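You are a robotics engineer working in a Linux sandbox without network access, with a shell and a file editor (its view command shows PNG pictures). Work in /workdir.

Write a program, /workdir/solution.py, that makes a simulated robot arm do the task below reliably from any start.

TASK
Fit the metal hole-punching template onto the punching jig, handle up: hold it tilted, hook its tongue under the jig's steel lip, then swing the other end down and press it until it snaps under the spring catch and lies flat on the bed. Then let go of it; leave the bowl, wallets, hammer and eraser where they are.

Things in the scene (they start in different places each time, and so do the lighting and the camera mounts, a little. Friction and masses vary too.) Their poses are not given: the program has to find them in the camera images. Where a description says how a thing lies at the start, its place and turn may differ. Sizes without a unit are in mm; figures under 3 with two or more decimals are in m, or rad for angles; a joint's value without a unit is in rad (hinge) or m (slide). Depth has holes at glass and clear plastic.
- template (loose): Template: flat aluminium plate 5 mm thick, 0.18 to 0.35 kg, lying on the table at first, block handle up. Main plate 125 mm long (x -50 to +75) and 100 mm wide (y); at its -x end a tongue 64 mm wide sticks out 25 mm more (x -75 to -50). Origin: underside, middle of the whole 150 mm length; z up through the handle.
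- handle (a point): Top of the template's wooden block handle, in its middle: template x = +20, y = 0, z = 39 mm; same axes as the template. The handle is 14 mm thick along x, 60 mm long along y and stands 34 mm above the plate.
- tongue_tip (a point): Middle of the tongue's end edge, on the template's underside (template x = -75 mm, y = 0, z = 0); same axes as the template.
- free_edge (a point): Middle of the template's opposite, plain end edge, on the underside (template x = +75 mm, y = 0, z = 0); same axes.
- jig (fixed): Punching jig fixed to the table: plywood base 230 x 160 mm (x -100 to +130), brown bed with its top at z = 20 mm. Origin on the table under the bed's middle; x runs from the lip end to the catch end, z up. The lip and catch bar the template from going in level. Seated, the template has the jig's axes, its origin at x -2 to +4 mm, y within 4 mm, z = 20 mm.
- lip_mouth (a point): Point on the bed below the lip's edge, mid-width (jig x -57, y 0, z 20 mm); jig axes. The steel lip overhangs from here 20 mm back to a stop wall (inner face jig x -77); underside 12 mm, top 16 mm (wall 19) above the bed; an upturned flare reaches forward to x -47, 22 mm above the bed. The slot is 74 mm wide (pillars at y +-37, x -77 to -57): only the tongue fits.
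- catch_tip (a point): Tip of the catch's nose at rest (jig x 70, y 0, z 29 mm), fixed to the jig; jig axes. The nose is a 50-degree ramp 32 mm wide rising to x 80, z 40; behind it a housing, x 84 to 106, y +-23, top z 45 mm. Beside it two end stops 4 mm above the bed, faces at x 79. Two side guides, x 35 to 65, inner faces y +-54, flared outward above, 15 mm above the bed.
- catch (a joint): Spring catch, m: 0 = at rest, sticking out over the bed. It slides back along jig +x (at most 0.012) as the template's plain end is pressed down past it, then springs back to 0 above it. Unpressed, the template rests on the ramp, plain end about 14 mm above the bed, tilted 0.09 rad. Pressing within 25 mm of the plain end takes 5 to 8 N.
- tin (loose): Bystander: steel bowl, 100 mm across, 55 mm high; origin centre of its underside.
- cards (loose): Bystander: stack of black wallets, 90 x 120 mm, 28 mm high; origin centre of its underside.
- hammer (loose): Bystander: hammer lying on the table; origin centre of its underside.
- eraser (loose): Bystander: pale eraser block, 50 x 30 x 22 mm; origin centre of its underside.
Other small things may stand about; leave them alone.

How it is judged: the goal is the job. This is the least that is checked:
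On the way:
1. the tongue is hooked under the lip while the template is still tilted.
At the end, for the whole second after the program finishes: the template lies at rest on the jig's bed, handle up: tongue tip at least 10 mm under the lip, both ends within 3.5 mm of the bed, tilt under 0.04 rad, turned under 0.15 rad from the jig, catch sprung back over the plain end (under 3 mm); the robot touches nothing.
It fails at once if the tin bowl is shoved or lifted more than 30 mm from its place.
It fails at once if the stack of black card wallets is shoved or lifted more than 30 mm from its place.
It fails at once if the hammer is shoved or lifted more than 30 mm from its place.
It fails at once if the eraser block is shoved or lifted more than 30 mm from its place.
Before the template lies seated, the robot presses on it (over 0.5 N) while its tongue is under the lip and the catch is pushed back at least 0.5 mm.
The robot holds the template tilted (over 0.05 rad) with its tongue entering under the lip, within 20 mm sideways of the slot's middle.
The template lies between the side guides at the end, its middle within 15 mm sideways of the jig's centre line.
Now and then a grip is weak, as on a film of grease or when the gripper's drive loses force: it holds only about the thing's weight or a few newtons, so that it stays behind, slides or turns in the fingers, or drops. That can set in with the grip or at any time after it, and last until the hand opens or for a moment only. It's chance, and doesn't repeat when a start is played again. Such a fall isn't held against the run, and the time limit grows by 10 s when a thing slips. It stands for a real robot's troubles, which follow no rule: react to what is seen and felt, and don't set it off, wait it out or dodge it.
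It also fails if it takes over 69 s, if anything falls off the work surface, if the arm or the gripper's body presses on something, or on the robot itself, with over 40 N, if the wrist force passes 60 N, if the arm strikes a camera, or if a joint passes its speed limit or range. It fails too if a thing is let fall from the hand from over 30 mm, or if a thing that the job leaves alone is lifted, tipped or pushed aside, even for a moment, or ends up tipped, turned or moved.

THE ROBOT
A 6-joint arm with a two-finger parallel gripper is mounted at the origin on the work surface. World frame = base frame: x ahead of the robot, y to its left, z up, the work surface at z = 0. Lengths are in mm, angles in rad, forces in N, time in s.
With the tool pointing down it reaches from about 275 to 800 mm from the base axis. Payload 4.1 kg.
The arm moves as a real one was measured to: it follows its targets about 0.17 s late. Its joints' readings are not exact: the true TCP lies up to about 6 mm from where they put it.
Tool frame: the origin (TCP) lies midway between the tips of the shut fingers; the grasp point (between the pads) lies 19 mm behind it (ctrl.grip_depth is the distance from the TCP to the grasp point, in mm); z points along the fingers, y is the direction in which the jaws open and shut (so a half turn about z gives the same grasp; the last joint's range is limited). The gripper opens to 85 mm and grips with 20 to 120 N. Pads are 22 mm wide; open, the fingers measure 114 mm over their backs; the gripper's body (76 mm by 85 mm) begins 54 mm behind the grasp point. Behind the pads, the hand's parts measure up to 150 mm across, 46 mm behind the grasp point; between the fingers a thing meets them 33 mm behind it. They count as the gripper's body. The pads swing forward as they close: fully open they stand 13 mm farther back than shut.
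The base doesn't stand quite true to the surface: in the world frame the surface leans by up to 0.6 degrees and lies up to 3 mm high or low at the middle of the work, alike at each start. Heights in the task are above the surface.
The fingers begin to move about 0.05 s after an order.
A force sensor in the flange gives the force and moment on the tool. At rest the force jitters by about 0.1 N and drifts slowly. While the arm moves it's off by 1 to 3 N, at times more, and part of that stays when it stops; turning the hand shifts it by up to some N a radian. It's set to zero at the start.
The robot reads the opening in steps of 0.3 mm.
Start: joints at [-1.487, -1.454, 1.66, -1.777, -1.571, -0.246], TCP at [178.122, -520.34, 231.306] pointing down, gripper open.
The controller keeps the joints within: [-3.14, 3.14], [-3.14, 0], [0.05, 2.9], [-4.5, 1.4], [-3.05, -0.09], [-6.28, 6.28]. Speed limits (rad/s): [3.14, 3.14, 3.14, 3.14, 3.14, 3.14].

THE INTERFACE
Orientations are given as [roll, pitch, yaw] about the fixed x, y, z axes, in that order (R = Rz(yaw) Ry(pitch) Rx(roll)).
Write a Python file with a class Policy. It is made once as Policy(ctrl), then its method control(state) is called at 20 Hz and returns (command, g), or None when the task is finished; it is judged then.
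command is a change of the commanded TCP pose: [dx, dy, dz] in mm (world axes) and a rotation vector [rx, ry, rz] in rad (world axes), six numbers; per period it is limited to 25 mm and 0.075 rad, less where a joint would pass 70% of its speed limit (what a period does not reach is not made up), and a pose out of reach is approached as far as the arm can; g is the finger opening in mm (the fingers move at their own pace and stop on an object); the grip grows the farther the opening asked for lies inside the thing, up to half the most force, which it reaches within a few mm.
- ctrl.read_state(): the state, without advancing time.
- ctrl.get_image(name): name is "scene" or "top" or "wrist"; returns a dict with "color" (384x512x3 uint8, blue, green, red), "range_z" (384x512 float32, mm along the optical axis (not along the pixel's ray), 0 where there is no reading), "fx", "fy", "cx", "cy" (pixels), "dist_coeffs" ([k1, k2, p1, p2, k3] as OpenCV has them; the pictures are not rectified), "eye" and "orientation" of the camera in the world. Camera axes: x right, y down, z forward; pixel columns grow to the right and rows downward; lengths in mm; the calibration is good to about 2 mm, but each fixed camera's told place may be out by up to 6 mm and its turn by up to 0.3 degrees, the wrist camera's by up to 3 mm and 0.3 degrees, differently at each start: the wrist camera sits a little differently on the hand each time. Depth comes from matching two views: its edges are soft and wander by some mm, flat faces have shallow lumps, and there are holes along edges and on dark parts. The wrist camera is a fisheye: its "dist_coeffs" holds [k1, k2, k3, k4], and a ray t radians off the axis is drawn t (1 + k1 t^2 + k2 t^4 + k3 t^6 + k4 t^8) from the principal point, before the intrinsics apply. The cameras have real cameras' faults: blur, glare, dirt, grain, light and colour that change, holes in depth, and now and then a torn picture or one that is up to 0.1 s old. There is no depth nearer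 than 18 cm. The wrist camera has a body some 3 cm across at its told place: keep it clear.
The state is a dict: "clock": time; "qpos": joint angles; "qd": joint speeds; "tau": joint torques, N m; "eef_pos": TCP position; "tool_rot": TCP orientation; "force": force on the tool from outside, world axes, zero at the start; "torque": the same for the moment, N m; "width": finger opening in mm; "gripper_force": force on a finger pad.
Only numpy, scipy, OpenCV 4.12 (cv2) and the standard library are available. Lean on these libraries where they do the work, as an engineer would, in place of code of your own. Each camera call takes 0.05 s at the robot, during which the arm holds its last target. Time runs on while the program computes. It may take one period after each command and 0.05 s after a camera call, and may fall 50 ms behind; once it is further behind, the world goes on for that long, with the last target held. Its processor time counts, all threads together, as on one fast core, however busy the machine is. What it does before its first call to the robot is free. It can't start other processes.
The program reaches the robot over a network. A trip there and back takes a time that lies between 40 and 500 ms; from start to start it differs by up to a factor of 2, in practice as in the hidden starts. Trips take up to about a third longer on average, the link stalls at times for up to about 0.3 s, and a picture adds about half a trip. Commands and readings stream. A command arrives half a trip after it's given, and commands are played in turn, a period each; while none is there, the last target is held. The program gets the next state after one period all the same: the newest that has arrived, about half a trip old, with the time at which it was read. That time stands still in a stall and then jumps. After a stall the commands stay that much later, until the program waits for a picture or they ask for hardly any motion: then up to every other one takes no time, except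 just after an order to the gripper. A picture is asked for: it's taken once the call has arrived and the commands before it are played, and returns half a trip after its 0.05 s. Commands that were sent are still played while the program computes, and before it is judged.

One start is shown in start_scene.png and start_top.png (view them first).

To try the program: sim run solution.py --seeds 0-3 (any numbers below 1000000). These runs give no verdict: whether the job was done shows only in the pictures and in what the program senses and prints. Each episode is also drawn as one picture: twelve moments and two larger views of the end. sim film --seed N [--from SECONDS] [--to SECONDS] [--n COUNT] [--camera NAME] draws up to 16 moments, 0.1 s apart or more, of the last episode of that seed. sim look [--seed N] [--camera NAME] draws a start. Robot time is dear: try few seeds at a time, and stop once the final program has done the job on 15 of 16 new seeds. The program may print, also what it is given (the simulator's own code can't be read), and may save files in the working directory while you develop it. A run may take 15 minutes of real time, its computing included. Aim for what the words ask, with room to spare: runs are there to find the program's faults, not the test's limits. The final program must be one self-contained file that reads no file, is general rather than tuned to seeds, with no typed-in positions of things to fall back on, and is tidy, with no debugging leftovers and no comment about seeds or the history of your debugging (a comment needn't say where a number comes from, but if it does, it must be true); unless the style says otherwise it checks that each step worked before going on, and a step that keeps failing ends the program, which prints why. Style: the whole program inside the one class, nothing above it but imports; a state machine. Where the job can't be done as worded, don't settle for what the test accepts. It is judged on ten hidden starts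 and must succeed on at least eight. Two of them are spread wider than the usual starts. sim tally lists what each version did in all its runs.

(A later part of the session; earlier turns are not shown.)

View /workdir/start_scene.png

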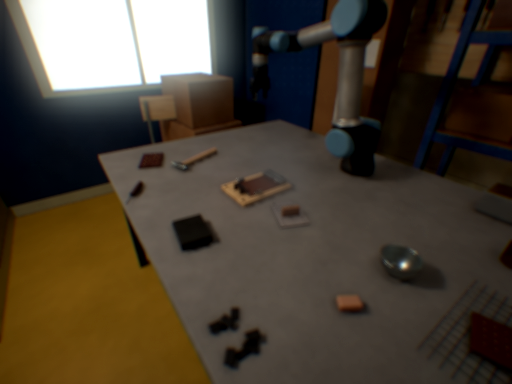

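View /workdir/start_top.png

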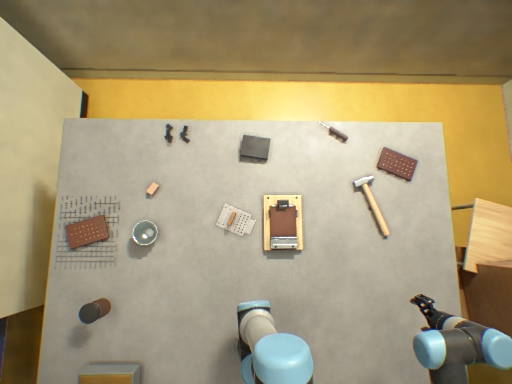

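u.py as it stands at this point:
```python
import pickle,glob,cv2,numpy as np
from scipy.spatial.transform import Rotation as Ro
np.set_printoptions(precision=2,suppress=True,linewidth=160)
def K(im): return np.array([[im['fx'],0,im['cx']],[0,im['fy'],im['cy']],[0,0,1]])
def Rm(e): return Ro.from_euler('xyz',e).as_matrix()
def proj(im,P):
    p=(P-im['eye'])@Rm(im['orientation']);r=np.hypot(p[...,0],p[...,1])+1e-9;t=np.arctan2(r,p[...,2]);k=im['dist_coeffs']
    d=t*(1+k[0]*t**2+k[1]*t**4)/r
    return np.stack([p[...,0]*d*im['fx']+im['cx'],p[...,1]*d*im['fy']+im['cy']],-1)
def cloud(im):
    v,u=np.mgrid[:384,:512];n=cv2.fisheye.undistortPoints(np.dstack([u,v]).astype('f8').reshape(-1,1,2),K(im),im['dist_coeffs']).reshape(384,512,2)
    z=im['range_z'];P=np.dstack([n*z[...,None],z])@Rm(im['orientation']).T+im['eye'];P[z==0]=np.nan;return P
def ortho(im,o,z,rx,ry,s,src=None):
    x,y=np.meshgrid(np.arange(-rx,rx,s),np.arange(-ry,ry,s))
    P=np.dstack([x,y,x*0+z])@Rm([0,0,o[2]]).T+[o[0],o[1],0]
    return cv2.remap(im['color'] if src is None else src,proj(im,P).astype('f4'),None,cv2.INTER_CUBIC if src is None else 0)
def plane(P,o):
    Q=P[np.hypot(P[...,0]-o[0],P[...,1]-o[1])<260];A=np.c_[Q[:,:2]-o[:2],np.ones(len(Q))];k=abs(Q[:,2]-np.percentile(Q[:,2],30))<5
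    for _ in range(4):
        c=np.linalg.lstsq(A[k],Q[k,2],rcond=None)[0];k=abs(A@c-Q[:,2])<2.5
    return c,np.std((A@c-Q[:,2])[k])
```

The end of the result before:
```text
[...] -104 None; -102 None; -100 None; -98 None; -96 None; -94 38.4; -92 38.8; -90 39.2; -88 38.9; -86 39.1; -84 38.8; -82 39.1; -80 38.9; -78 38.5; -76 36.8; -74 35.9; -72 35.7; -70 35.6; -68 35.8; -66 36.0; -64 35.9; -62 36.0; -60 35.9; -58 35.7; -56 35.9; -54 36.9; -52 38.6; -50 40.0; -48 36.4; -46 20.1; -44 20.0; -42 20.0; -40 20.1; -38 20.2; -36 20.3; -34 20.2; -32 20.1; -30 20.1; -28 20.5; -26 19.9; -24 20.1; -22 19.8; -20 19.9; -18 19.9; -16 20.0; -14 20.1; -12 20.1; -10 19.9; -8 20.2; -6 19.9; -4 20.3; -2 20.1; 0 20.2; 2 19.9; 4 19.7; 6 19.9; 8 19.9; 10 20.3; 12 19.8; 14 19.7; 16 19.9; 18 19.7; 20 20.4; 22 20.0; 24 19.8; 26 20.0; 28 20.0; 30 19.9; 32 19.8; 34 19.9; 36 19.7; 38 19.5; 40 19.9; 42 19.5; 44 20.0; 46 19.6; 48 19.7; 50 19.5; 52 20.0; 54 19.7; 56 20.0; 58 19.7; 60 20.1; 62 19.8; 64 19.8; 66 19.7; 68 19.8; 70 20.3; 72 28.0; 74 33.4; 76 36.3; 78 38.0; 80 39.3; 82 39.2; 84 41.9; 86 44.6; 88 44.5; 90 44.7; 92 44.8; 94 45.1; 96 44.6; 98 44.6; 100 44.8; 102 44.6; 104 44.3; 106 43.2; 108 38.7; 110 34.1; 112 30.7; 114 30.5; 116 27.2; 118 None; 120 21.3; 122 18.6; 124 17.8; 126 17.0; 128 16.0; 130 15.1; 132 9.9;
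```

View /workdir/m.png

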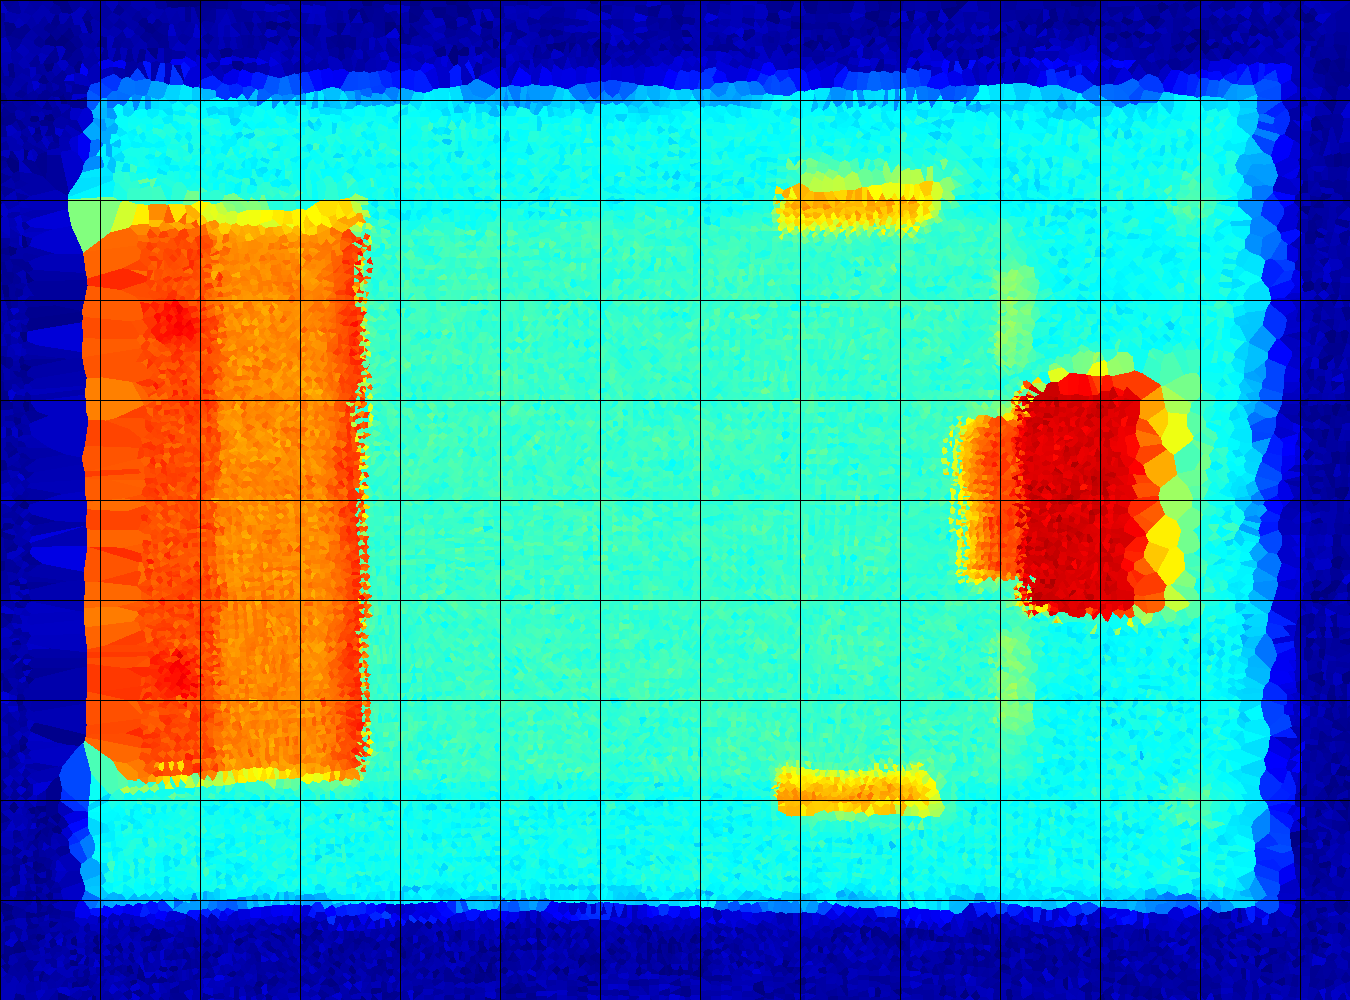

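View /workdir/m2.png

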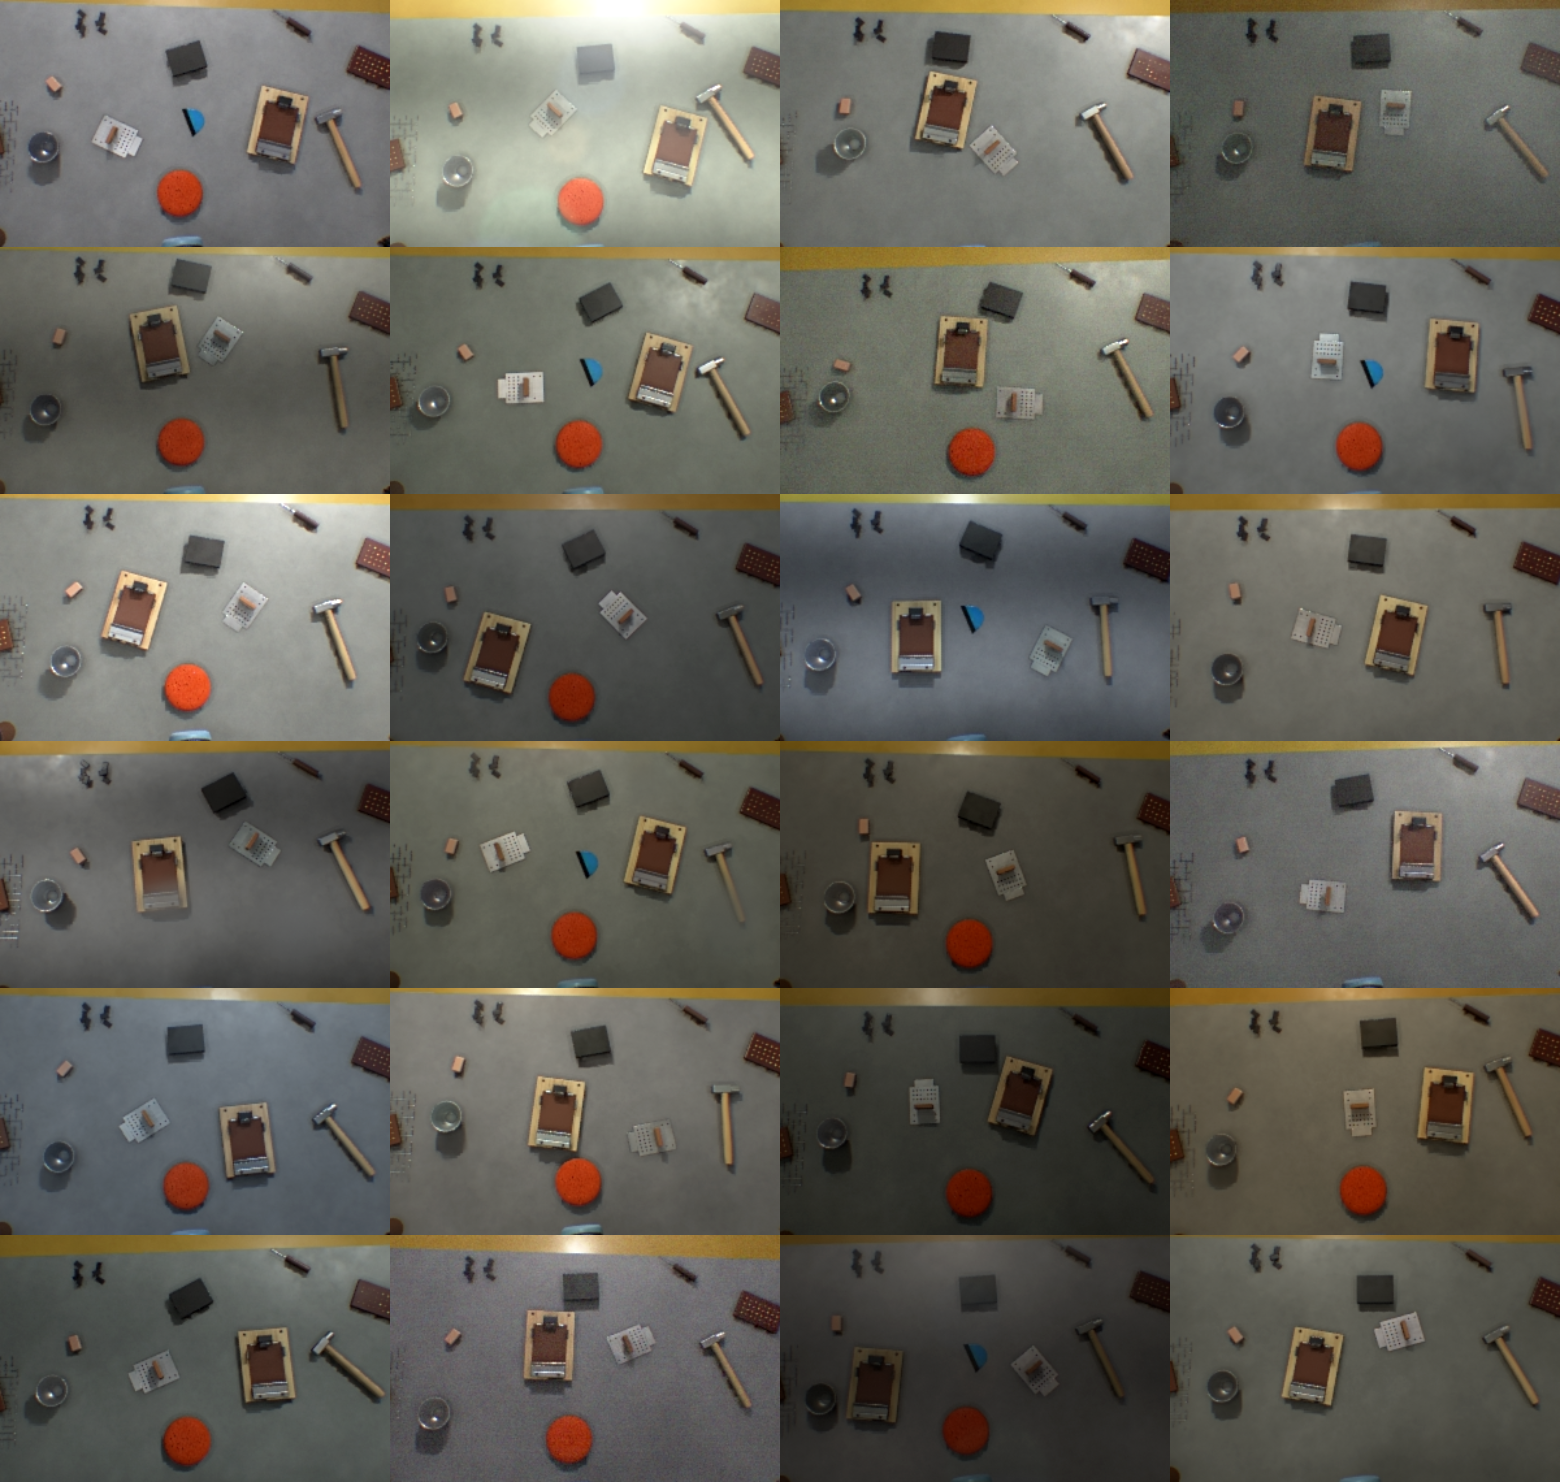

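```bash
cd /workdir; cat > solution.py <<'E'
from collections import Counter, deque
from itertools import product

import cv2
import numpy as np
from scipy import ndimage
from scipy.optimize import least_squares
from scipy.spatial import cKDTree
from scipy.spatial.transform import Rotation


class Policy:
    """Hooks the punching template under the jig's lip and snaps it under the catch.

    A state machine. Each state is a generator that yields one command per period
    and returns the name of the next state:

        survey > locate_jig > locate_template > grasp > carry > align > touch_bed
               > hook > press > release > locate_template (sees it seated) > done

    If the template slips or jams, the hand lets go, finds it again and takes a new
    grip; a template found with its tongue in the slot goes by unhook, not carry.

    Poses are 4x4 matrices; units are mm, rad, N and s.
    """

    PERIOD = 0.05
    MAX_FAILURES = 4        # of any one state
    WRIST_RANGE = 5.8       # how far the last joint may be wound

    # Template, in its own frame. The holes were measured in wrist camera pictures.
    PLATE_TOP = 5.0
    HANDLE_TOP = np.array([20.0, 0.0, 39.0])
    TONGUE_TIP = np.array([-75.0, 0.0, 0.0])
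    FREE_EDGE = np.array([75.0, 0.0, 0.0])
    HOLES = np.array([*product((-38, -23, -8), range(-36, 37, 12), [PLATE_TOP]),
                      *product((45, 65), (-36, 36), [PLATE_TOP])])

    # Jig, in its own frame.
    BED_TOP = 20.0
    WALL_X, LIP_X, FLARE_X = -77.0, -57.0, -47.0
    JIG_BLOCKS = (                          # x from, x to, y from, y to, top
        (-100, 130, -80, 80, 18),           # base
        (-77, 79, -55, 55, 20),             # bed
        (35, 65, 56, 62, 34),               # side guides
        (35, 65, -62, -56, 34),
        (-77, -52, -54, 54, 36),            # lip
        (74, 84, -16, 16, 38),              # catch nose
        (-93, -77, -54, 54, 39),            # stop wall
        (-52, -47, -54, 54, 41),            # flare
        (84, 106, -23, 23, 45))             # catch housing
    JIG_EDGES = (                           # end points of edges seen from above
        ((-40, 55, 20), (25, 55, 20)), ((-40, -55, 20), (25, -55, 20)),
        ((-90, 80, 18), (120, 80, 18)), ((-90, -80, 18), (120, -80, 18)),
        ((130, 35, 18), (130, 75, 18)), ((130, -75, 18), (130, -35, 18)),
        ((-47, -45, 41), (-47, 45, 41)))

    # Handling.
    GRIP_POINT = np.array([20.0, 0.0, 13.0])    # the TCP's place on the template
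    TOOL_DOWN = (np.pi, 0.0, -np.pi / 2)        # jaws along the thing's x axis
    OPEN, SHUT = 42.0, 0.0
    HELD_WIDTH = (9.0, 19.0)
    CARRY_HEIGHT = 75.0
    ENTRY_X, ENTRY_GAP, ENTRY_TILT = -36.0, 8.0, 0.27   # tongue tip before the flare
    HOOKED_X, SLIDE_GAP, HOOKED_TILT = -71.0, 1.5, 0.19
    TOUCH_FORCE, PRESS_FORCE, JAM_FORCE = 4.0, 20.0, 22.0

    def __init__(self, ctrl):
        self.ctrl = ctrl
        self.state = ctrl.read_state()
        self.forces = deque(maxlen=4)
        self.target = self.tool_pose()      # the commanded TCP pose
        self.opening = self.OPEN
        self.holding = False
        self.rays = None                    # of the wrist camera's pixels
        self.jig = None
        self.template = None
        self.other_guesses = []             # where else the template may lie
        self.grip = None                    # the TCP's pose in the template's frame
        self.failures = Counter()
        self.enter("survey")

    # ---------------------------------------------------------------- state machine

    def control(self, state):
        self.state = state
        self.forces.append(state["force"])
        if self.holding and state["width"] < self.HELD_WIDTH[0]:
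            self.enter(self.failed("the template slipped out of the fingers", "release"))
        while self.phase not in ("done", "given_up"):
            try:
                return next(self.steps), self.opening
            except StopIteration as end:
                self.enter(end.value)
        return None

    def enter(self, phase):
        self.phase = phase
        if phase not in ("done", "given_up"):
            self.steps = getattr(self, phase)()

    def failed(self, reason, retry):
        """Reports that the current state failed and names the state to go on with."""
        self.failures[self.phase] += 1
        print(f"{self.state['clock']:.1f} s, {self.phase}: {reason}")
        if self.failures[self.phase] < self.MAX_FAILURES:
            return retry
        print(f"Giving up: {self.phase} failed {self.MAX_FAILURES} times.")
        return "given_up"

    # ----------------------------------------------------------------------- states

    def survey(self):
        """Finds the jig and the template roughly, with the top camera."""
        yield np.zeros(6)
        found = self.search_table([self.ctrl.get_image("top") for _ in range(3)])
        if found is None:
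            return self.failed("no jig in the top camera's view", "survey")
        self.jig, (self.template, *self.other_guesses) = found
        return "locate_jig"

    def locate_jig(self):
        """Measures the jig with the hand turned as for hooking, so that errors cancel."""
        image = yield from self.look_at(self.jig)
        jig = self.fit_jig_depth(image, self.jig)
        if jig is None:
            return self.failed("the jig's shape does not fit the close view", "survey")
        self.jig = self.fit_jig_edges(image, jig)
        return "locate_template"

    def locate_template(self):
        """Measures the loose template, and ends the job if it lies seated."""
        image = yield from self.look_at(self.template)
        template = self.find_template(image, self.template)
        if template is None:
            if self.other_guesses and self.failures[self.phase]:
                self.template = self.other_guesses.pop(0)
            return self.failed("no template in the close view", "locate_template")
        distance = np.linalg.norm(template[:2, 3] - self.template[:2, 3])
        self.template, self.other_guesses = template, []
        if distance > 70:
            return self.failed("the template lies too far aside to measure", "locate_template")
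        if self.is_seated(template):
            print(f"{self.state['clock']:.1f} s: the template lies seated.")
            return "done"
        return "grasp"

    def grasp(self):
        """Takes the handle by its broad faces."""
        self.grip = self.pose(self.GRIP_POINT, self.TOOL_DOWN)
        goal = self.template @ self.grip
        yield from self.travel(goal @ self.pose((0, 0, -45)))
        if (yield from self.glide(goal, 60, self.JAM_FORCE / 2)):
            return self.failed("the fingers met something on the way down", "release")
        yield from self.settle()
        yield from self.set_fingers(self.SHUT)
        if not self.HELD_WIDTH[0] < self.state["width"] < self.HELD_WIDTH[1]:
            return self.failed("the handle is not between the fingers", "release")
        self.holding = True
        x, y, z = self.to_local(self.jig, self.to_world(self.template, self.TONGUE_TIP))
        in_slot = self.WALL_X - 5 < x < self.ENTRY_X and abs(y) < 60 and z < self.BED_TOP + 12
        return "unhook" if in_slot else "carry"

    def carry(self):
        """Lifts the template clear of everything and brings it, tilted, over the jig."""
        lifted = self.target.copy()
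        lifted[2, 3] = max(self.jig[2, 3] + self.CARRY_HEIGHT + self.GRIP_POINT[2],
                           lifted[2, 3] + 50)
        if (yield from self.glide(lifted, 90, self.JAM_FORCE)):
            return self.failed("the template is stuck where it lies", "release")
        yield from self.travel(self.tool_for(self.ENTRY_X, 35, self.ENTRY_TILT), speed=200)
        return "align"

    def unhook(self):
        """Draws the tongue back out of the slot, to hook it afresh."""
        x, y, _ = self.held_tip()
        for goal in (self.tool_for(x + 1, self.SLIDE_GAP, self.HOOKED_TILT, y),
                     self.tool_for(self.ENTRY_X, self.SLIDE_GAP, self.ENTRY_TILT, y),
                     self.tool_for(self.ENTRY_X, self.ENTRY_GAP, self.ENTRY_TILT)):
            if (yield from self.glide(goal, 35, self.JAM_FORCE)):
                return self.failed("the template is stuck in the slot", "release")
        return "align"

    def align(self):
        """Measures the template in the hand and sets its tongue before the slot."""
        yield from self.measure_grip()
        entry = self.tool_for(self.ENTRY_X, self.ENTRY_GAP, self.ENTRY_TILT)
        if (yield from self.glide(entry, 35, self.JAM_FORCE / 2)):
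            return self.failed("the template met something above the bed", "release")
        return "touch_bed"

    def touch_bed(self):
        """Lowers the tongue until it feels the bed, which fixes the jig's height."""
        yield from self.settle()
        below = self.tool_for(self.ENTRY_X, -7, self.ENTRY_TILT)
        contact = yield from self.feel(below, 6, self.TOUCH_FORCE)
        if contact is None:
            return self.failed("the tongue did not feel the bed", "release")
        self.jig = self.jig @ self.pose((0, 0, self.held_tip(contact)[2] - self.BED_TOP))
        yield from self.glide(self.tool_for(self.ENTRY_X, self.SLIDE_GAP, self.ENTRY_TILT), 20)
        return "hook"

    def hook(self):
        """Slides the tilted tongue under the lip until it feels the stop wall."""
        yield from self.settle()
        hooked = self.tool_for(self.HOOKED_X, self.SLIDE_GAP, self.HOOKED_TILT)
        if (yield from self.glide(hooked, 20, self.JAM_FORCE / 2)):
            return self.failed("the tongue jammed on the way into the slot", "release")
        yield from self.settle()
        beyond = self.tool_for(self.WALL_X - 6, self.SLIDE_GAP, self.HOOKED_TILT)
        contact = yield from self.feel(beyond, 5, self.TOUCH_FORCE)
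        if contact is None:
            return self.failed("the tongue did not feel the stop wall", "release")
        self.jig = self.jig @ self.pose((self.held_tip(contact)[0] - self.WALL_X, 0, 0))
        yield from self.glide(self.tool_for(self.WALL_X + 3, self.SLIDE_GAP, self.HOOKED_TILT), 20)
        return "press"

    def press(self):
        """Swings the plain end down about the tongue and presses it past the catch."""
        yield from self.measure_grip()
        x = self.WALL_X + 3
        rest = np.mean(self.forces, axis=0)
        for gap, tilt, speed in ((1, 0.12, 15), (1, 0, 8), (-5, 0, 3)):
            if (yield from self.feel(self.tool_for(x, gap, tilt), speed,
                                     self.PRESS_FORCE, rest)) is not None:
                break
        yield from self.measure_grip()
        return "release"

    def release(self):
        """Opens the fingers and draws them off the handle."""
        self.holding = False
        yield from self.set_fingers(self.OPEN)
        self.template = self.target @ np.linalg.inv(self.grip)
        yield from self.glide(self.target @ self.pose((0, 0, -45)), 90)
        return "locate_template"

    # ----------------------------------------------------------------------- motion

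    def step_to(self, pose):
        """The command that moves the target to a pose."""
        turn = Rotation.from_matrix(pose[:3, :3] @ self.target[:3, :3].T).as_rotvec()
        command = np.r_[pose[:3, 3] - self.target[:3, 3], turn]
        self.target = pose
        return command

    def eased(self, duration):
        """Shares of a move, one per period, with a gentle start and stop."""
        count = max(4, int(np.ceil(duration / self.PERIOD)))
        return (1 - np.cos(np.linspace(0, np.pi, count + 1)[1:])) / 2

    def travel(self, goal, speed=270):
        """Moves through free space, around the base and within the last joint's range."""
        def coordinates(pose):
            x, y, z = pose[:3, 3]
            upright = pose[:3, :3] @ np.diag([1, -1, -1])
            return np.r_[np.hypot(x, y), np.arctan2(y, x), z,
                         Rotation.from_matrix(upright).as_euler("xyz")]

        start = coordinates(self.target)
        change = coordinates(goal) - start
        change[5] = (change[5] + np.pi) % (2 * np.pi) - np.pi
        last_joint = self.state["qpos"][5] + change[1] - change[5]
        if abs(last_joint) > self.WRIST_RANGE:
            change[5] += 2 * np.pi * np.sign(last_joint)
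        radius = start[0] + max(change[0], 0)
        duration = max(np.linalg.norm(change[:3] * (1, radius, 1)) / speed,
                       np.linalg.norm(change[3:]) / 0.9, abs(change[1] - change[5]) / 1.25, 0.6)
        for share in self.eased(duration):
            r, azimuth, z, roll, pitch, yaw = start + share * change
            yield self.step_to(self.pose((r * np.cos(azimuth), r * np.sin(azimuth), z),
                                         (roll + np.pi, pitch, yaw)))

    def glide(self, goal, speed, force_limit=np.inf):
        """Moves straight to a pose; backs off and returns True if something is in the way."""
        start, rest = self.target, np.mean(self.forces, axis=0)
        for share in self.eased(self.distance(start, goal) / speed):
            yield self.step_to(self.between(start, goal, share))
            if np.linalg.norm(self.state["force"] - rest) > force_limit:
                here = self.tool_pose()
                yield self.step_to(self.between(here, start, 2 / max(self.distance(here, start), 2)))
                return True
        return False

    def feel(self, goal, speed, force, rest=None):
        """Creeps toward a pose; returns the TCP's pose where a force resists, else None."""
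        start = self.target
        rest = np.mean(self.forces, axis=0) if rest is None else rest
        back = start[:3, 3] - goal[:3, 3]
        back /= np.linalg.norm(back)
        count = int(np.ceil(self.distance(start, goal) / speed / self.PERIOD))
        for share in np.linspace(0, 1, count + 1)[1:]:
            yield self.step_to(self.between(start, goal, share))
            if (self.state["force"] - rest) @ back > force:
                contact = self.tool_pose()
                yield self.step_to(contact)
                return contact
        return None

    def settle(self):
        """Waits for the arm to rest on its target; if it falls short, orders the rest."""
        goal = self.target
        for _ in range(2):
            deadline = self.state["clock"] + 1.5
            while self.state["clock"] < deadline:
                yield np.zeros(6)
                if (self.distance(self.tool_pose(), goal) < 1.0
                        and np.abs(self.state["qd"]).max() < 0.01):
                    return
            if self.distance(self.tool_pose(), goal) < 3:
                return
            self.target = self.tool_pose()
            yield from self.glide(goal, 50, self.JAM_FORCE)

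    def set_fingers(self, opening):
        """Orders an opening and waits for the fingers to stop."""
        self.opening = opening
        start, first = self.state["clock"], self.state["width"]
        since, width = start, first
        while self.state["clock"] < start + 2:
            yield np.zeros(6)
            if abs(self.state["width"] - opening) < 2:
                return
            if abs(self.state["width"] - width) > 0.5:
                since, width = self.state["clock"], self.state["width"]
            elif abs(width - first) > 2 and self.state["clock"] > since + 0.25:
                return

    def look_at(self, thing):
        """Takes a wrist picture from above a thing, from another spot after each failure."""
        x, y, z = ((5, 60, 120), (-20, 75, 130), (30, 50, 140),
                   (5, 85, 160))[self.failures[self.phase]]
        yaw = np.arctan2(thing[1, 0], thing[0, 0])
        yield from self.travel(self.pose(thing[:3, 3], (0, 0, yaw))
                               @ self.pose((x, y, z), self.TOOL_DOWN))
        return (yield from self.wrist_picture())

    def wrist_picture(self):
        yield from self.settle()
        yield np.zeros(6)
        return self.ctrl.get_image("wrist")

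    def measure_grip(self):
        """Updates the template's pose in the hand from its holes; returns how far it moved."""
        slips = list(product((-3, 0, 3), np.arange(-15, 16, 3), np.arange(-21, 10, 3),
                             np.linspace(-0.4, 0.4, 11), [0], [0]))
        for _ in range(2):
            image = yield from self.wrist_picture()
            self.state = self.ctrl.read_state()
            tool = self.tool_pose()
            expected = tool @ np.linalg.inv(self.grip)
            seen = self.fit_holes(image, expected, slips, (3, 10, 10, 0.1, 0.01, 0.01))
            if seen is not None:
                self.grip = np.linalg.inv(seen) @ tool
                return self.distance(seen, expected)
        print("The template's holes cannot be seen in the hand; going on by touch.")
        return 0.0

    # --------------------------------------------------------------------- geometry

    @staticmethod
    def pose(position, angles=(0, 0, 0)):
        pose = np.eye(4)
        pose[:3, :3] = Rotation.from_euler("xyz", angles).as_matrix()
        pose[:3, 3] = position
        return pose

    @staticmethod
    def to_world(pose, points):
        return points @ pose[:3, :3].T + pose[:3, 3]

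    @staticmethod
    def to_local(pose, points):
        return (points - pose[:3, 3]) @ pose[:3, :3]

    @staticmethod
    def distance(a, b):
        """How far apart two poses are, a turn counting as at 75 mm from its axis."""
        turn = Rotation.from_matrix(a[:3, :3].T @ b[:3, :3]).magnitude()
        return max(np.linalg.norm(a[:3, 3] - b[:3, 3]), 75 * turn)

    @staticmethod
    def between(a, b, share):
        turn = Rotation.from_matrix(a[:3, :3].T @ b[:3, :3]) ** share
        pose = a + share * (b - a)
        pose[:3, :3] = a[:3, :3] @ turn.as_matrix()
        return pose

    def tool_pose(self):
        return self.pose(self.state["eef_pos"], self.state["tool_rot"])

    def tool_for(self, x, gap, tilt, y=0.0):
        """The TCP pose that holds the tongue's tip at the jig's (x, y), a gap above the bed."""
        return (self.jig @ self.pose((x, y, self.BED_TOP + gap), (0, -tilt, 0))
                @ self.pose(-self.TONGUE_TIP) @ self.grip)

    def held_tip(self, tool=None):
        """The held tongue's tip in the jig's frame, for a TCP pose or else the target."""
        template = (self.target if tool is None else tool) @ np.linalg.inv(self.grip)
        return self.to_local(self.jig, self.to_world(template, self.TONGUE_TIP))

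    def is_seated(self, template):
        """Whether both ends lie on the bed in their places, and so under lip and catch."""
        ends = np.array([self.TONGUE_TIP, self.FREE_EDGE])
        error = self.to_local(self.jig, self.to_world(template, ends)) - ends - (0, 0, self.BED_TOP)
        return bool(np.all(np.abs(error) < (7, 8, 3.5)))

    # ------------------------------------------------------------------- perception

    @staticmethod
    def intrinsics(image):
        return np.array([[image["fx"], 0, image["cx"]], [0, image["fy"], image["cy"]], [0, 0, 1]])

    @staticmethod
    def pixels(image):
        rows, columns = np.indices(image["range_z"].shape, dtype=float)
        return np.dstack([columns, rows]).reshape(-1, 1, 2)

    def cloud(self, image, rays, depth):
        """The world point of each pixel; NaN where there is no depth."""
        depth = np.where(depth > 0, depth, np.nan)[..., None]
        points = np.dstack([rays.reshape(*depth.shape[:2], 2) * depth, depth])
        return self.to_world(self.pose(image["eye"], image["orientation"]), points)

    def wrist_cloud(self, image):
        if self.rays is None:
            self.rays = cv2.fisheye.undistortPoints(
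                self.pixels(image), self.intrinsics(image), np.asarray(image["dist_coeffs"]))
        return self.cloud(image, self.rays, image["range_z"])

    def wrist_pixels(self, image, points):
        """Where world points are drawn in a wrist picture."""
        local = self.to_local(self.pose(image["eye"], image["orientation"]), points).reshape(-1, 1, 3)
        pixels = cv2.fisheye.distortPoints(local[..., :2] / local[..., 2:], self.intrinsics(image),
                                           np.asarray(image["dist_coeffs"]))
        return pixels.reshape(*points.shape[:-1], 2)

    @staticmethod
    def fit_plane(points):
        """(a, b, c) of the plane z = a x + b y + c that most of the points lie on."""
        design = np.c_[points[:, :2], np.ones(len(points))]
        error = np.abs(points[:, 2] - np.median(points[:, 2]))
        for _ in range(6):
            keep = error <= 3 * np.median(error)
            plane = np.linalg.lstsq(design[keep], points[keep, 2], rcond=None)[0]
            error = np.abs(design @ plane - points[:, 2])
        return plane

    def search_table(self, images):
        """The jig's rough pose and the likeliest template poses in top pictures, or None."""
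        image, cell = images[0], 3.0
        matrix, distortion = self.intrinsics(image), np.asarray(image["dist_coeffs"])
        depths = np.array([each["range_z"] for each in images])
        points = self.cloud(image, cv2.undistortPoints(self.pixels(image), matrix, distortion),
                            depths.sum(0) / np.maximum((depths > 0).sum(0), 1))
        in_reach = (points[..., 0] > 250) & (np.linalg.norm(points[..., :2], axis=2) < 800)
        table = self.fit_plane(points[in_reach])
        height = points[..., 2] - points[..., :2] @ table[:2] - table[2]
        nearest = ndimage.distance_transform_edt(np.isnan(height), return_distances=False,
                                                 return_indices=True)
        height = height[tuple(nearest)].clip(-10, 60)
        blue, _, red = cv2.split(np.mean([each["color"] for each in images], axis=0))
        warmth = (red - blue) / (red + blue + 10)

        # Resample both as maps of the table, x along the columns and y along the rows.
        x, y = np.meshgrid(np.arange(130, 950, cell), np.arange(-620, 620, cell))
        ground = np.dstack([x, y, table[0] * x + table[1] * y + table[2]])
        local = self.to_local(self.pose(image["eye"], image["orientation"]), ground + (0, 0, 25))
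        lookup = ((local / local[..., 2:]) @ matrix.T)[..., :2].astype(np.float32)
        height, warmth = (cv2.remap(layer.astype(np.float32), lookup, None, cv2.INTER_LINEAR)
                          for layer in (height, warmth))

        def match(layer, blocks, reach, yaw):
            u, v = np.meshgrid(*[np.arange(-reach, reach + 1, cell)] * 2)
            along, across = u * np.cos(yaw) + v * np.sin(yaw), v * np.cos(yaw) - u * np.sin(yaw)
            model = np.zeros(u.shape, np.float32)
            for x0, x1, y0, y1, top in blocks:
                model[(along > x0) & (along < x1) & (across > y0) & (across < y1)] = top
            score = cv2.matchTemplate(layer, cv2.GaussianBlur(model, (0, 0), 1), cv2.TM_CCOEFF_NORMED)
            return np.pad(score, len(model) // 2)

        def best(scores):
            turn, row, column = np.unravel_index(scores.argmax(), scores.shape)
            return self.pose(ground[row, column], (0, 0, yaws[turn]))

        yaws = np.linspace(-np.pi, np.pi, 48, endpoint=False)
        scores = np.array([match(height, self.JIG_BLOCKS, 150, yaw) for yaw in yaws])
        if scores.max() < 0.5:
            return None
        jig = best(scores)

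        blocks = ((-70, 55, -50, 50, 5), (-95, 0, -32, 32, 5), (-7, 7, -30, 30, 39))  # about the handle
        scores = np.array([match(height, blocks, 90, yaw) + match(warmth, blocks[2:], 45, yaw)
                           for yaw in yaws])
        scores[:, np.all(np.abs(self.to_local(jig, ground)[..., :2] - (15, 0)) < (125, 90), axis=2)] = 0
        guesses = []
        for _ in range(3):
            handle = best(scores)
            guesses.append(handle @ self.pose((-self.HANDLE_TOP[0], 0, 0)))
            scores[:, np.linalg.norm(ground - handle[:3, 3], axis=2) < 90] = 0
        return jig, guesses

    def fit_jig_depth(self, image, guess):
        """Fits the jig's blocks to a wrist picture's depth; None if they do not fit."""
        points = self.to_local(guess, self.wrist_cloud(image))
        points = points[np.all(np.abs(points - (15, 0, 20)) < (140, 105, 50), axis=2)]
        if len(points) < 2000:
            return None

        def surface_distance(shift):
            x, y, z = self.to_local(self.pose(shift[:3], shift[3:]), points).T
            return np.minimum.reduce([z] + [np.maximum.reduce([x0 - x, x - x1, y0 - y, y - y1, z - top])
                                            for x0, x1, y0, y1, top in self.JIG_BLOCKS])

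        start = np.array([0, 0, np.median(surface_distance(np.zeros(6))), 0, 0, 0])
        fit = least_squares(surface_distance, start, loss="soft_l1", f_scale=1.5, ftol=1e-5,
                            x_scale=(1, 1, 1, 0.01, 0.01, 0.01), max_nfev=30)
        if np.mean(np.abs(fit.fun) < 2.5) < 0.7:
            return None
        return guess @ self.pose(fit.x[:3], fit.x[3:])

    def fit_jig_edges(self, image, jig):
        """Sharpens the jig's place and turn with the colour edges near the expected ones."""
        lab = cv2.cvtColor(image["color"].astype(np.float32) / 255, cv2.COLOR_BGR2Lab)
        offsets = np.arange(-5, 5.1, 0.25)
        middles, normals, seen = [], [], []
        for start, end in np.array(self.JIG_EDGES, float):
            length = np.linalg.norm(end - start)
            normal = np.cross((0, 0, 1), end - start) / length
            for piece in np.linspace(start, end, 8 * int(length / 13)).reshape(-1, 8, 3):
                lookup = self.wrist_pixels(image, piece[:, None] + offsets[:, None] * normal)
                profile = cv2.remap(lab, lookup.astype(np.float32), None, cv2.INTER_CUBIC).mean(0)
                slope = ndimage.gaussian_filter1d(profile, 3, axis=0, order=1, mode="nearest")
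                middles.append(piece.mean(0))
                normals.append(normal)
                seen.append(offsets[np.linalg.norm(slope * (1, 2, 2), axis=1).argmax()])
        middles, normals = np.array(middles), np.array(normals)

        def misfit(shift):
            moved = self.to_world(self.pose((*shift[:2], 0), (0, 0, shift[2])), middles)
            return np.sum((moved - middles) * normals, axis=1) - seen

        shift = least_squares(misfit, np.zeros(3), loss="soft_l1", x_scale=(1, 1, 0.01)).x
        return jig @ self.pose((*shift[:2], 0), (0, 0, shift[2]))

    def find_template(self, image, guess):
        """The template's pose, level or not, near a guess in a wrist picture; or None."""
        points = self.wrist_cloud(image)
        expected = self.to_world(guess, self.HANDLE_TOP)
        near = np.linalg.norm(points[..., :2] - expected[:2], axis=2) < 180
        height = np.where(near, points[..., 2], 1e3).astype(np.float32)
        ridges = near & (cv2.morphologyEx(height, cv2.MORPH_TOPHAT, np.ones((17, 17))) > 20)
        labels, count = ndimage.label(ndimage.binary_closing(ridges, iterations=2))
        sizes = np.bincount(labels[ridges], minlength=count + 1)
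        centres = [points[ridges & (labels == label)].mean(0)
                   for label in range(1, count + 1) if sizes[label] > 60]
        nudges = list(product(np.arange(-4, 5, 2), np.arange(-10, 11, 2), [0],
                              [0], [0], np.linspace(-0.15, 0.15, 11)))
        by_depth = None
        for centre in sorted(centres, key=lambda centre: np.linalg.norm(centre - expected)):
            pose = self.template_under_ridge(points[near], centre)
            if pose is None:
                continue
            seen = self.fit_holes(image, pose, nudges, (10, 10, 0.2, 0.003, 0.003, 0.2))
            if seen is not None:
                return seen
            if by_depth is None:
                by_depth = pose
        return by_depth

    def template_under_ridge(self, points, centre):
        """The template's pose if the ridge at a centre is its handle on its plate, else None."""
        around = np.linalg.norm(points[:, :2] - centre[:2], axis=1) < 45
        plane = self.fit_plane(points[around])
        normal = np.r_[-plane[:2], 1] / np.linalg.norm(np.r_[plane[:2], 1])
        rise = points @ normal - plane[2] * normal[2]
        handle_rise = self.HANDLE_TOP[2] - self.PLATE_TOP
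        on_top = around & (np.abs(rise - handle_rise) < 4)
        if on_top.sum() < 40:
            return None
        top = points[on_top] + np.outer(handle_rise - rise[on_top], normal)
        _, spread, axes = np.linalg.svd(top - top.mean(0), full_matrices=False)
        length, thickness = spread[:2] * np.sqrt(12 / len(top))
        if not (42 < length < 75 and thickness < 22):
            return None
        pose = self.pose(top.mean(0))
        pose[:3, :3] = np.c_[np.cross(axes[0], normal), axes[0], normal]

        # The plate reaches farther from the handle on the tongue's side.
        x, y, _ = self.to_local(pose, points).T
        plate = (np.abs(rise) < 2.5) & (np.abs(y) < 45)
        behind, ahead = (np.sum(plate & (np.abs(x - side) < 13)) for side in (-72, 72))
        if max(behind, ahead) < 60 + 1.5 * min(behind, ahead):
            return None
        return (pose @ self.pose((0, 0, 0), (0, 0, np.pi * (ahead > behind)))
                @ self.pose(-self.HANDLE_TOP))

    def dark_spots(self, image, centre):
        """Pixel places of the small, round, dark spots around a world point."""
        zoom, half = 3, 85
        middle = np.round(self.wrist_pixels(image, centre))
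        patch = cv2.getRectSubPix(cv2.cvtColor(image["color"], cv2.COLOR_BGR2GRAY),
                                  (2 * half + 1,) * 2, tuple(middle))
        patch = cv2.resize(np.log(patch + np.float32(10)), None, fx=zoom, fy=zoom,
                           interpolation=cv2.INTER_CUBIC)
        patch = cv2.GaussianBlur(patch, (0, 0), zoom)
        xx, yy, xy = (cv2.Sobel(patch, cv2.CV_32F, *order, scale=zoom ** 2 / 4)
                      for order in ((2, 0), (0, 2), (1, 1)))
        curvature = (xx + yy) / 2 - np.hypot((xx - yy) / 2, xy)     # the lesser of the two
        peaks = (curvature == cv2.dilate(curvature, np.ones((13, 13)))) & (curvature > 0.006)
        strongest = np.argsort(-curvature[peaks])[:120]
        return (np.argwhere(peaks)[strongest, ::-1] + 0.5) / zoom - 0.5 - half + middle

    def fit_holes(self, image, guess, shifts, doubt):
        """Fits the template's holes to a wrist picture; None if too few are seen.

        shifts: the (x, y, z, roll, pitch, yaw) about the grip point to try first.
        doubt: how uncertain each of these is in the guess.
        """
        spots = self.dark_spots(image, guess[:3, 3])
        if len(spots) < 12:
            return None
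        tree, shifts = cKDTree(spots), np.array(shifts, float)
        pivot, holes = guess @ self.pose(self.GRIP_POINT), self.HOLES - self.GRIP_POINT

        def drawn(shift):
            turn = Rotation.from_euler("xyz", shift[..., 3:]).inv().as_matrix()
            return self.wrist_pixels(image, self.to_world(pivot, holes @ turn + shift[..., None, :3]))

        def cost(shift, radius):
            gaps = tree.query(drawn(shift), distance_upper_bound=radius)[0]
            return np.sum(np.minimum(gaps, radius) ** 2, axis=-1)

        def refined(shift):
            for radius in (2.5, 1.2):
                gaps, nearest = tree.query(drawn(shift))
                found = gaps < radius
                shift = least_squares(
                    lambda s: np.r_[(drawn(s) - spots[nearest])[found].ravel() / 0.25, s / doubt],
                    shift, x_scale=doubt, max_nfev=8).x
            return shift

        starts = shifts[np.argsort(cost(shifts, 3.0))[:4]]
        shift = min(map(refined, starts), key=lambda shift: cost(shift, 1.0))
        if np.sum(tree.query(drawn(shift))[0] < 0.8) < 12:
            return None
        return pivot @ self.pose(shift[:3], shift[3:]) @ self.pose(-self.GRIP_POINT)
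E
sed -i 's/lookup = self.wrist_pixels(image, piece\[:, None\] + offsets\[:, None\] \* normal)/strip = self.to_world(jig, piece[:, None] + offsets[:, None] * normal)\n                lookup = self.wrist_pixels(image, strip)/' solution.py
cat > t.py <<'E'
from u import *
import time
from solution import Policy
def v(T): return None if T is None else np.r_[T[:3,3],Ro.from_matrix(T[:3,:3]).as_euler('xyz')*1000]
p=Policy.__new__(Policy);p.rays=None
if __name__=='__main__':
  for f in sorted(glob.glob('data/p[01]*')):
    D=pickle.load(open(f,'rb'))
    if 'p1' in f: D=D[0]
    t=time.process_time();J,G=p.search_table([d[1] for d in D[:3]]);print(f,v(J),[v(g)[[0,1,5]] for g in G],time.process_time()-t)
    if 'p0' in f: continue
    for i in (6,7,8,9):
        t=time.process_time();j=p.fit_jig_depth(D[i][1],J);j2=p.fit_jig_edges(D[i][1],j);print(i,v(j),v(j2),round(time.process_time()-t,2))
    t=time.process_time();T=p.find_template(D[3][1],G[0]);print(v(T),time.process_time()-t)
    from itertools import product
    slips = list(product((-3, 0, 3), np.arange(-15, 16, 3), np.arange(-21, 10, 3),np.linspace(-0.4, 0.4, 11), [0], [0]))
    for i in (3,4,5):
        t=time.process_time();print(v(p.fit_holes(D[i][1],T@p.pose((1,7,8),(.1,0,0)),slips,(3,10,10,.1,.01,.01))),time.process_time()-t)
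E
python3 t.py
```

```text
data/p0_409259.pkl [544.   283.     1.05   0.     0.   261.8 ] [array([ 459.61, -108.83, 1701.7 ]), array([ 586. ,  455. , 1570.8]), array([ 841.68, -343.  , -523.6 ])] 0.4293711299999998
data/p0_420549.pkl [ 625.   -161.     11.17    0.      0.   -261.8 ] [array([483.82, 279.13, 916.3 ]), array([ 631.86,  444.14, -785.4 ]), array([ 406.86, -485.86, -785.4 ])] 0.36376121000000006
data/p0_427583.pkl [ 574.   -242.      3.96    0.      0.   -261.8 ] [array([ 556. ,  125. , 1570.8]), array([  668.65,   406.48, -1963.5 ]), array([  410.35,  -478.52, -1178.1 ])] 0.3871663000000001
data/p0_434626.pkl [541.   271.    -1.26   0.     0.   130.9 ] [array([  584.32,  -239.82, -2879.79]), array([ 619.86,  456.14, -785.4 ]), array([ 345.18, -480.32, 1832.6 ])] 0.36844608899999987
data/p1_420549.pkl [ 625.   -161.     11.17    0.      0.   -261.8 ] [array([483.82, 279.13, 916.3 ]), array([ 631.86,  444.14, -785.4 ]), array([ 406.86, -485.86, -785.4 ])] 0.35893659000000033
6 [ 623.9  -164.71    8.05   -3.98   -6.9  -255.7 ] [ 623.75 -164.99    8.05   -4.04   -6.86 -246.58] 0.82
7 [ 622.78 -164.85    7.51   -6.82   -7.12 -233.09] [ 623.71 -164.96    7.51   -6.71   -7.22 -247.97] 0.11
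8 [ 621.84 -163.65    7.64   -6.06   -1.67 -242.22] [ 622.29 -163.12    7.63   -6.05   -1.7  -247.21] 0.15
9 [ 623.34 -160.7     7.76    0.09   -1.5  -244.93] [ 623.92 -160.95    7.77    0.1    -1.5  -246.24] 0.11
[476.29 283.62   7.99   1.84  -1.27 878.36] 0.10459542000000077
[475.99 283.53   6.68  11.94   0.52 877.69] 0.10231710999999954
[476.47 283.67   7.01  -3.31  -0.26 880.52] 0.05814817000000083
[480.32 282.02   6.65   5.72  -5.83 879.52] 0.05753958000000026
data/p1_427583.pkl [ 574.   -242.      3.96    0.      0.   -261.8 ] [array([ 556. ,  125. , 1570.8]), array([  668.65,   406.48, -1963.5 ]), array([  410.35,  -478.52, -1178.1 ])] 0.3762031600000002
6 [ 571.34 -247.45    7.92   -6.83    0.7  -291.51] [ 571.96 -247.19    7.92   -6.83    0.7  -290.24] 0.49
7 [ 571.38 -247.35    7.72   -7.68    0.73 -275.93] [ 572.59 -247.19    7.72   -7.69    0.61 -291.43] 0.27
8 [ 570.33 -245.89    7.74    0.62    0.47 -287.53] [ 571.64 -245.79    7.74    0.62    0.47 -288.85] 0.17
9 [ 571.6  -244.49    7.91   -0.11   -7.95 -301.82] [ 572.79 -244.25    7.92   -0.2    -7.94 -290.6 ] 0.1
[ 549.28  124.9     7.59   -1.21   -5.68 1490.38] 0.09282813999999995
[ 549.29  124.9     7.58   -5.09   -2.78 1490.82] 0.10320782999999967
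[ 549.66  124.73    7.62    5.02   -7.26 1490.77] 0.0596838600000007
[ 552.25  125.01    7.54   -7.01   -1.48 1492.06] 0.060187830000000275
data/p1_440564.pkl [ 454.   -188.      6.15    0.      0.    130.9 ] [array([  567.18,   191.32, -1832.6 ]), array([ 616. ,  422. , 1570.8]), array([  856.39,   317.83, -1439.9 ])] 0.3992119299999999
6 [ 455.87 -184.53    6.92   -7.15   -4.33  174.53] [ 456.05 -184.55    6.92   -7.13   -4.35  171.05] 0.48
7 [ 455.53 -184.96    6.89   -6.29   -4.2   189.92] [ 455.92 -184.38    6.89   -6.2    -4.33  169.55] 0.3
8 [ 454.78 -183.87    6.75   -8.49    3.19  162.78] [ 456.45 -183.11    6.74   -8.46    3.26  171.16] 0.23
9 [ 457.61 -183.72    7.03   -1.79    0.74  167.3 ] [ 457.82 -182.78    7.03   -1.79    0.74  168.53] 0.14
[  570.05   196.67     7.37    -1.41    -2.29 -1825.73] 0.11577386999999995
[  570.11   196.61     7.89     8.98    -1.71 -1826.11] 0.09019093000000034
[  570.41   196.99     7.41     6.71    -0.8  -1825.1 ] 0.0627095200000003
[  570.93   194.88     7.32     7.43     2.74 -1823.65] 0.06024901000000149
```

```bash
cd /workdir; cat > wrap.txt <<'E'

import pickle
_P=Policy
class Policy(_P):
    def __init__(s,c):
        s.L=[];s.I=[]
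        class C:
            read_state=staticmethod(c.read_state)
            @staticmethod
            def get_image(n):
                im=c.get_image(n);s.I.append((s.phase,im,c.read_state(),s.jig,s.template,s.grip));return im
        super().__init__(C)
    def v(s,T): return np.r_[T[:3,3],Rotation.from_matrix(T[:3,:3]).as_euler('xyz')*1000].round(1).tolist()
    def enter(s,ph):
        x=''
        if s.jig is not None and getattr(s,'j0',None) is not None and s.jig is not s.j0: x=' djig %s'%s.v(np.linalg.inv(s.j0)@s.jig)
        s.j0=s.jig
        if getattr(s,'phase','')=='locate_template': x+=' T in jig %s'%s.v(np.linalg.inv(s.jig)@s.template)
        print('  > %.1f %s w%.1f%s'%(s.state['clock'],ph,s.state['width'],x));super().enter(ph)
    def measure_grip(s):
        r=yield from super().measure_grip()
        print('    grip',s.v(s.pose(s.GRIP_POINT,s.TOOL_DOWN)@np.linalg.inv(s.grip)))
        return r
    def control(s,st):
        r=super().control(st);s.L.append((s.phase,st,s.target,s.jig,s.grip))
        if r is None or (st['clock']>66 and len(s.L)%40==0):
            n='data/r_%d.pkl'%int(abs(s.I[0][1]['eye'][0]*1000));pickle.dump((s.L,s.I),open(n,'wb'));print(n)
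        return r
E
cat > plot.py <<'E'
from u import *
import sys
L,I=pickle.load(open(sys.argv[1],'rb'));ph=sys.argv[2].split(',');k=int(sys.argv[3]) if len(sys.argv)>3 else 2
from solution import Policy as P
J=G=None
for p,st,T,j,g in L[::k]:
    if p in ph:
        if J is None: J,G=j,g
        o=[]
        for t in (T,P.pose(st['eef_pos'],st['tool_rot'])):
            M=np.linalg.inv(J)@t@np.linalg.inv(G);o.append(np.r_[P.to_world(M,P.TONGUE_TIP)[[0,2]],M[2,0]*100])
        print(p,'%.2f'%st['clock'],o[0],o[1],st['force']@J[:3,:3],st['torque']@J[:3,:3],'%.1f %.0f'%(st['width'],st['gripper_force']))
E
cat solution.py wrap.txt > dbg.py; sim run dbg.py --seeds 0
```

```text
seed 0: ran (28.85 s, 0.79 s of it while the program computed)
  peaks (forces smoothed over 0.04 s; joint_speed as a share of its limit): {'wrist_N': 30.68, 'joint_speed': 0.34}
  printed:
      > 0.0 survey w85.5
      > 0.0 locate_jig w85.5
      > 3.8 locate_template w42.1 djig [-0.3, -2.4, 4.2, -0.7, -7.9, -27.0]
      > 6.6 grasp w42.1 T in jig [-127.9, 346.9, 0.9, 11.6, -7.4, 1778.9]
      > 9.4 carry w12.8
      > 12.6 align w12.8
        grip [-0.7, -0.8, -0.6, -17.2, -3.0, -1.2]
      > 14.1 touch_bed w12.8
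      > 16.4 hook w12.8 djig [0.0, -0.0, -1.1, 0.0, 0.0, 0.0]
      > 20.5 press w12.8 djig [-0.3, 0.0, 0.0, 0.0, 0.0, 0.0]
        grip [-0.8, -0.8, -0.4, -4.0, -0.8, 1.3]
        grip [-0.9, -0.6, -0.5, 0.9, 4.0, 1.7]
      > 24.8 release w12.8
      > 25.8 locate_template w42.1
    27.2 s: the template lies seated.
      > 27.2 done w42.1 T in jig [2.4, 0.3, 21.1, 0.1, -1.0, -0.2]
    data/r_427583.pkl
seed 0 drawn, picture: /workdir/pics/film_8_0.png
1 run
```

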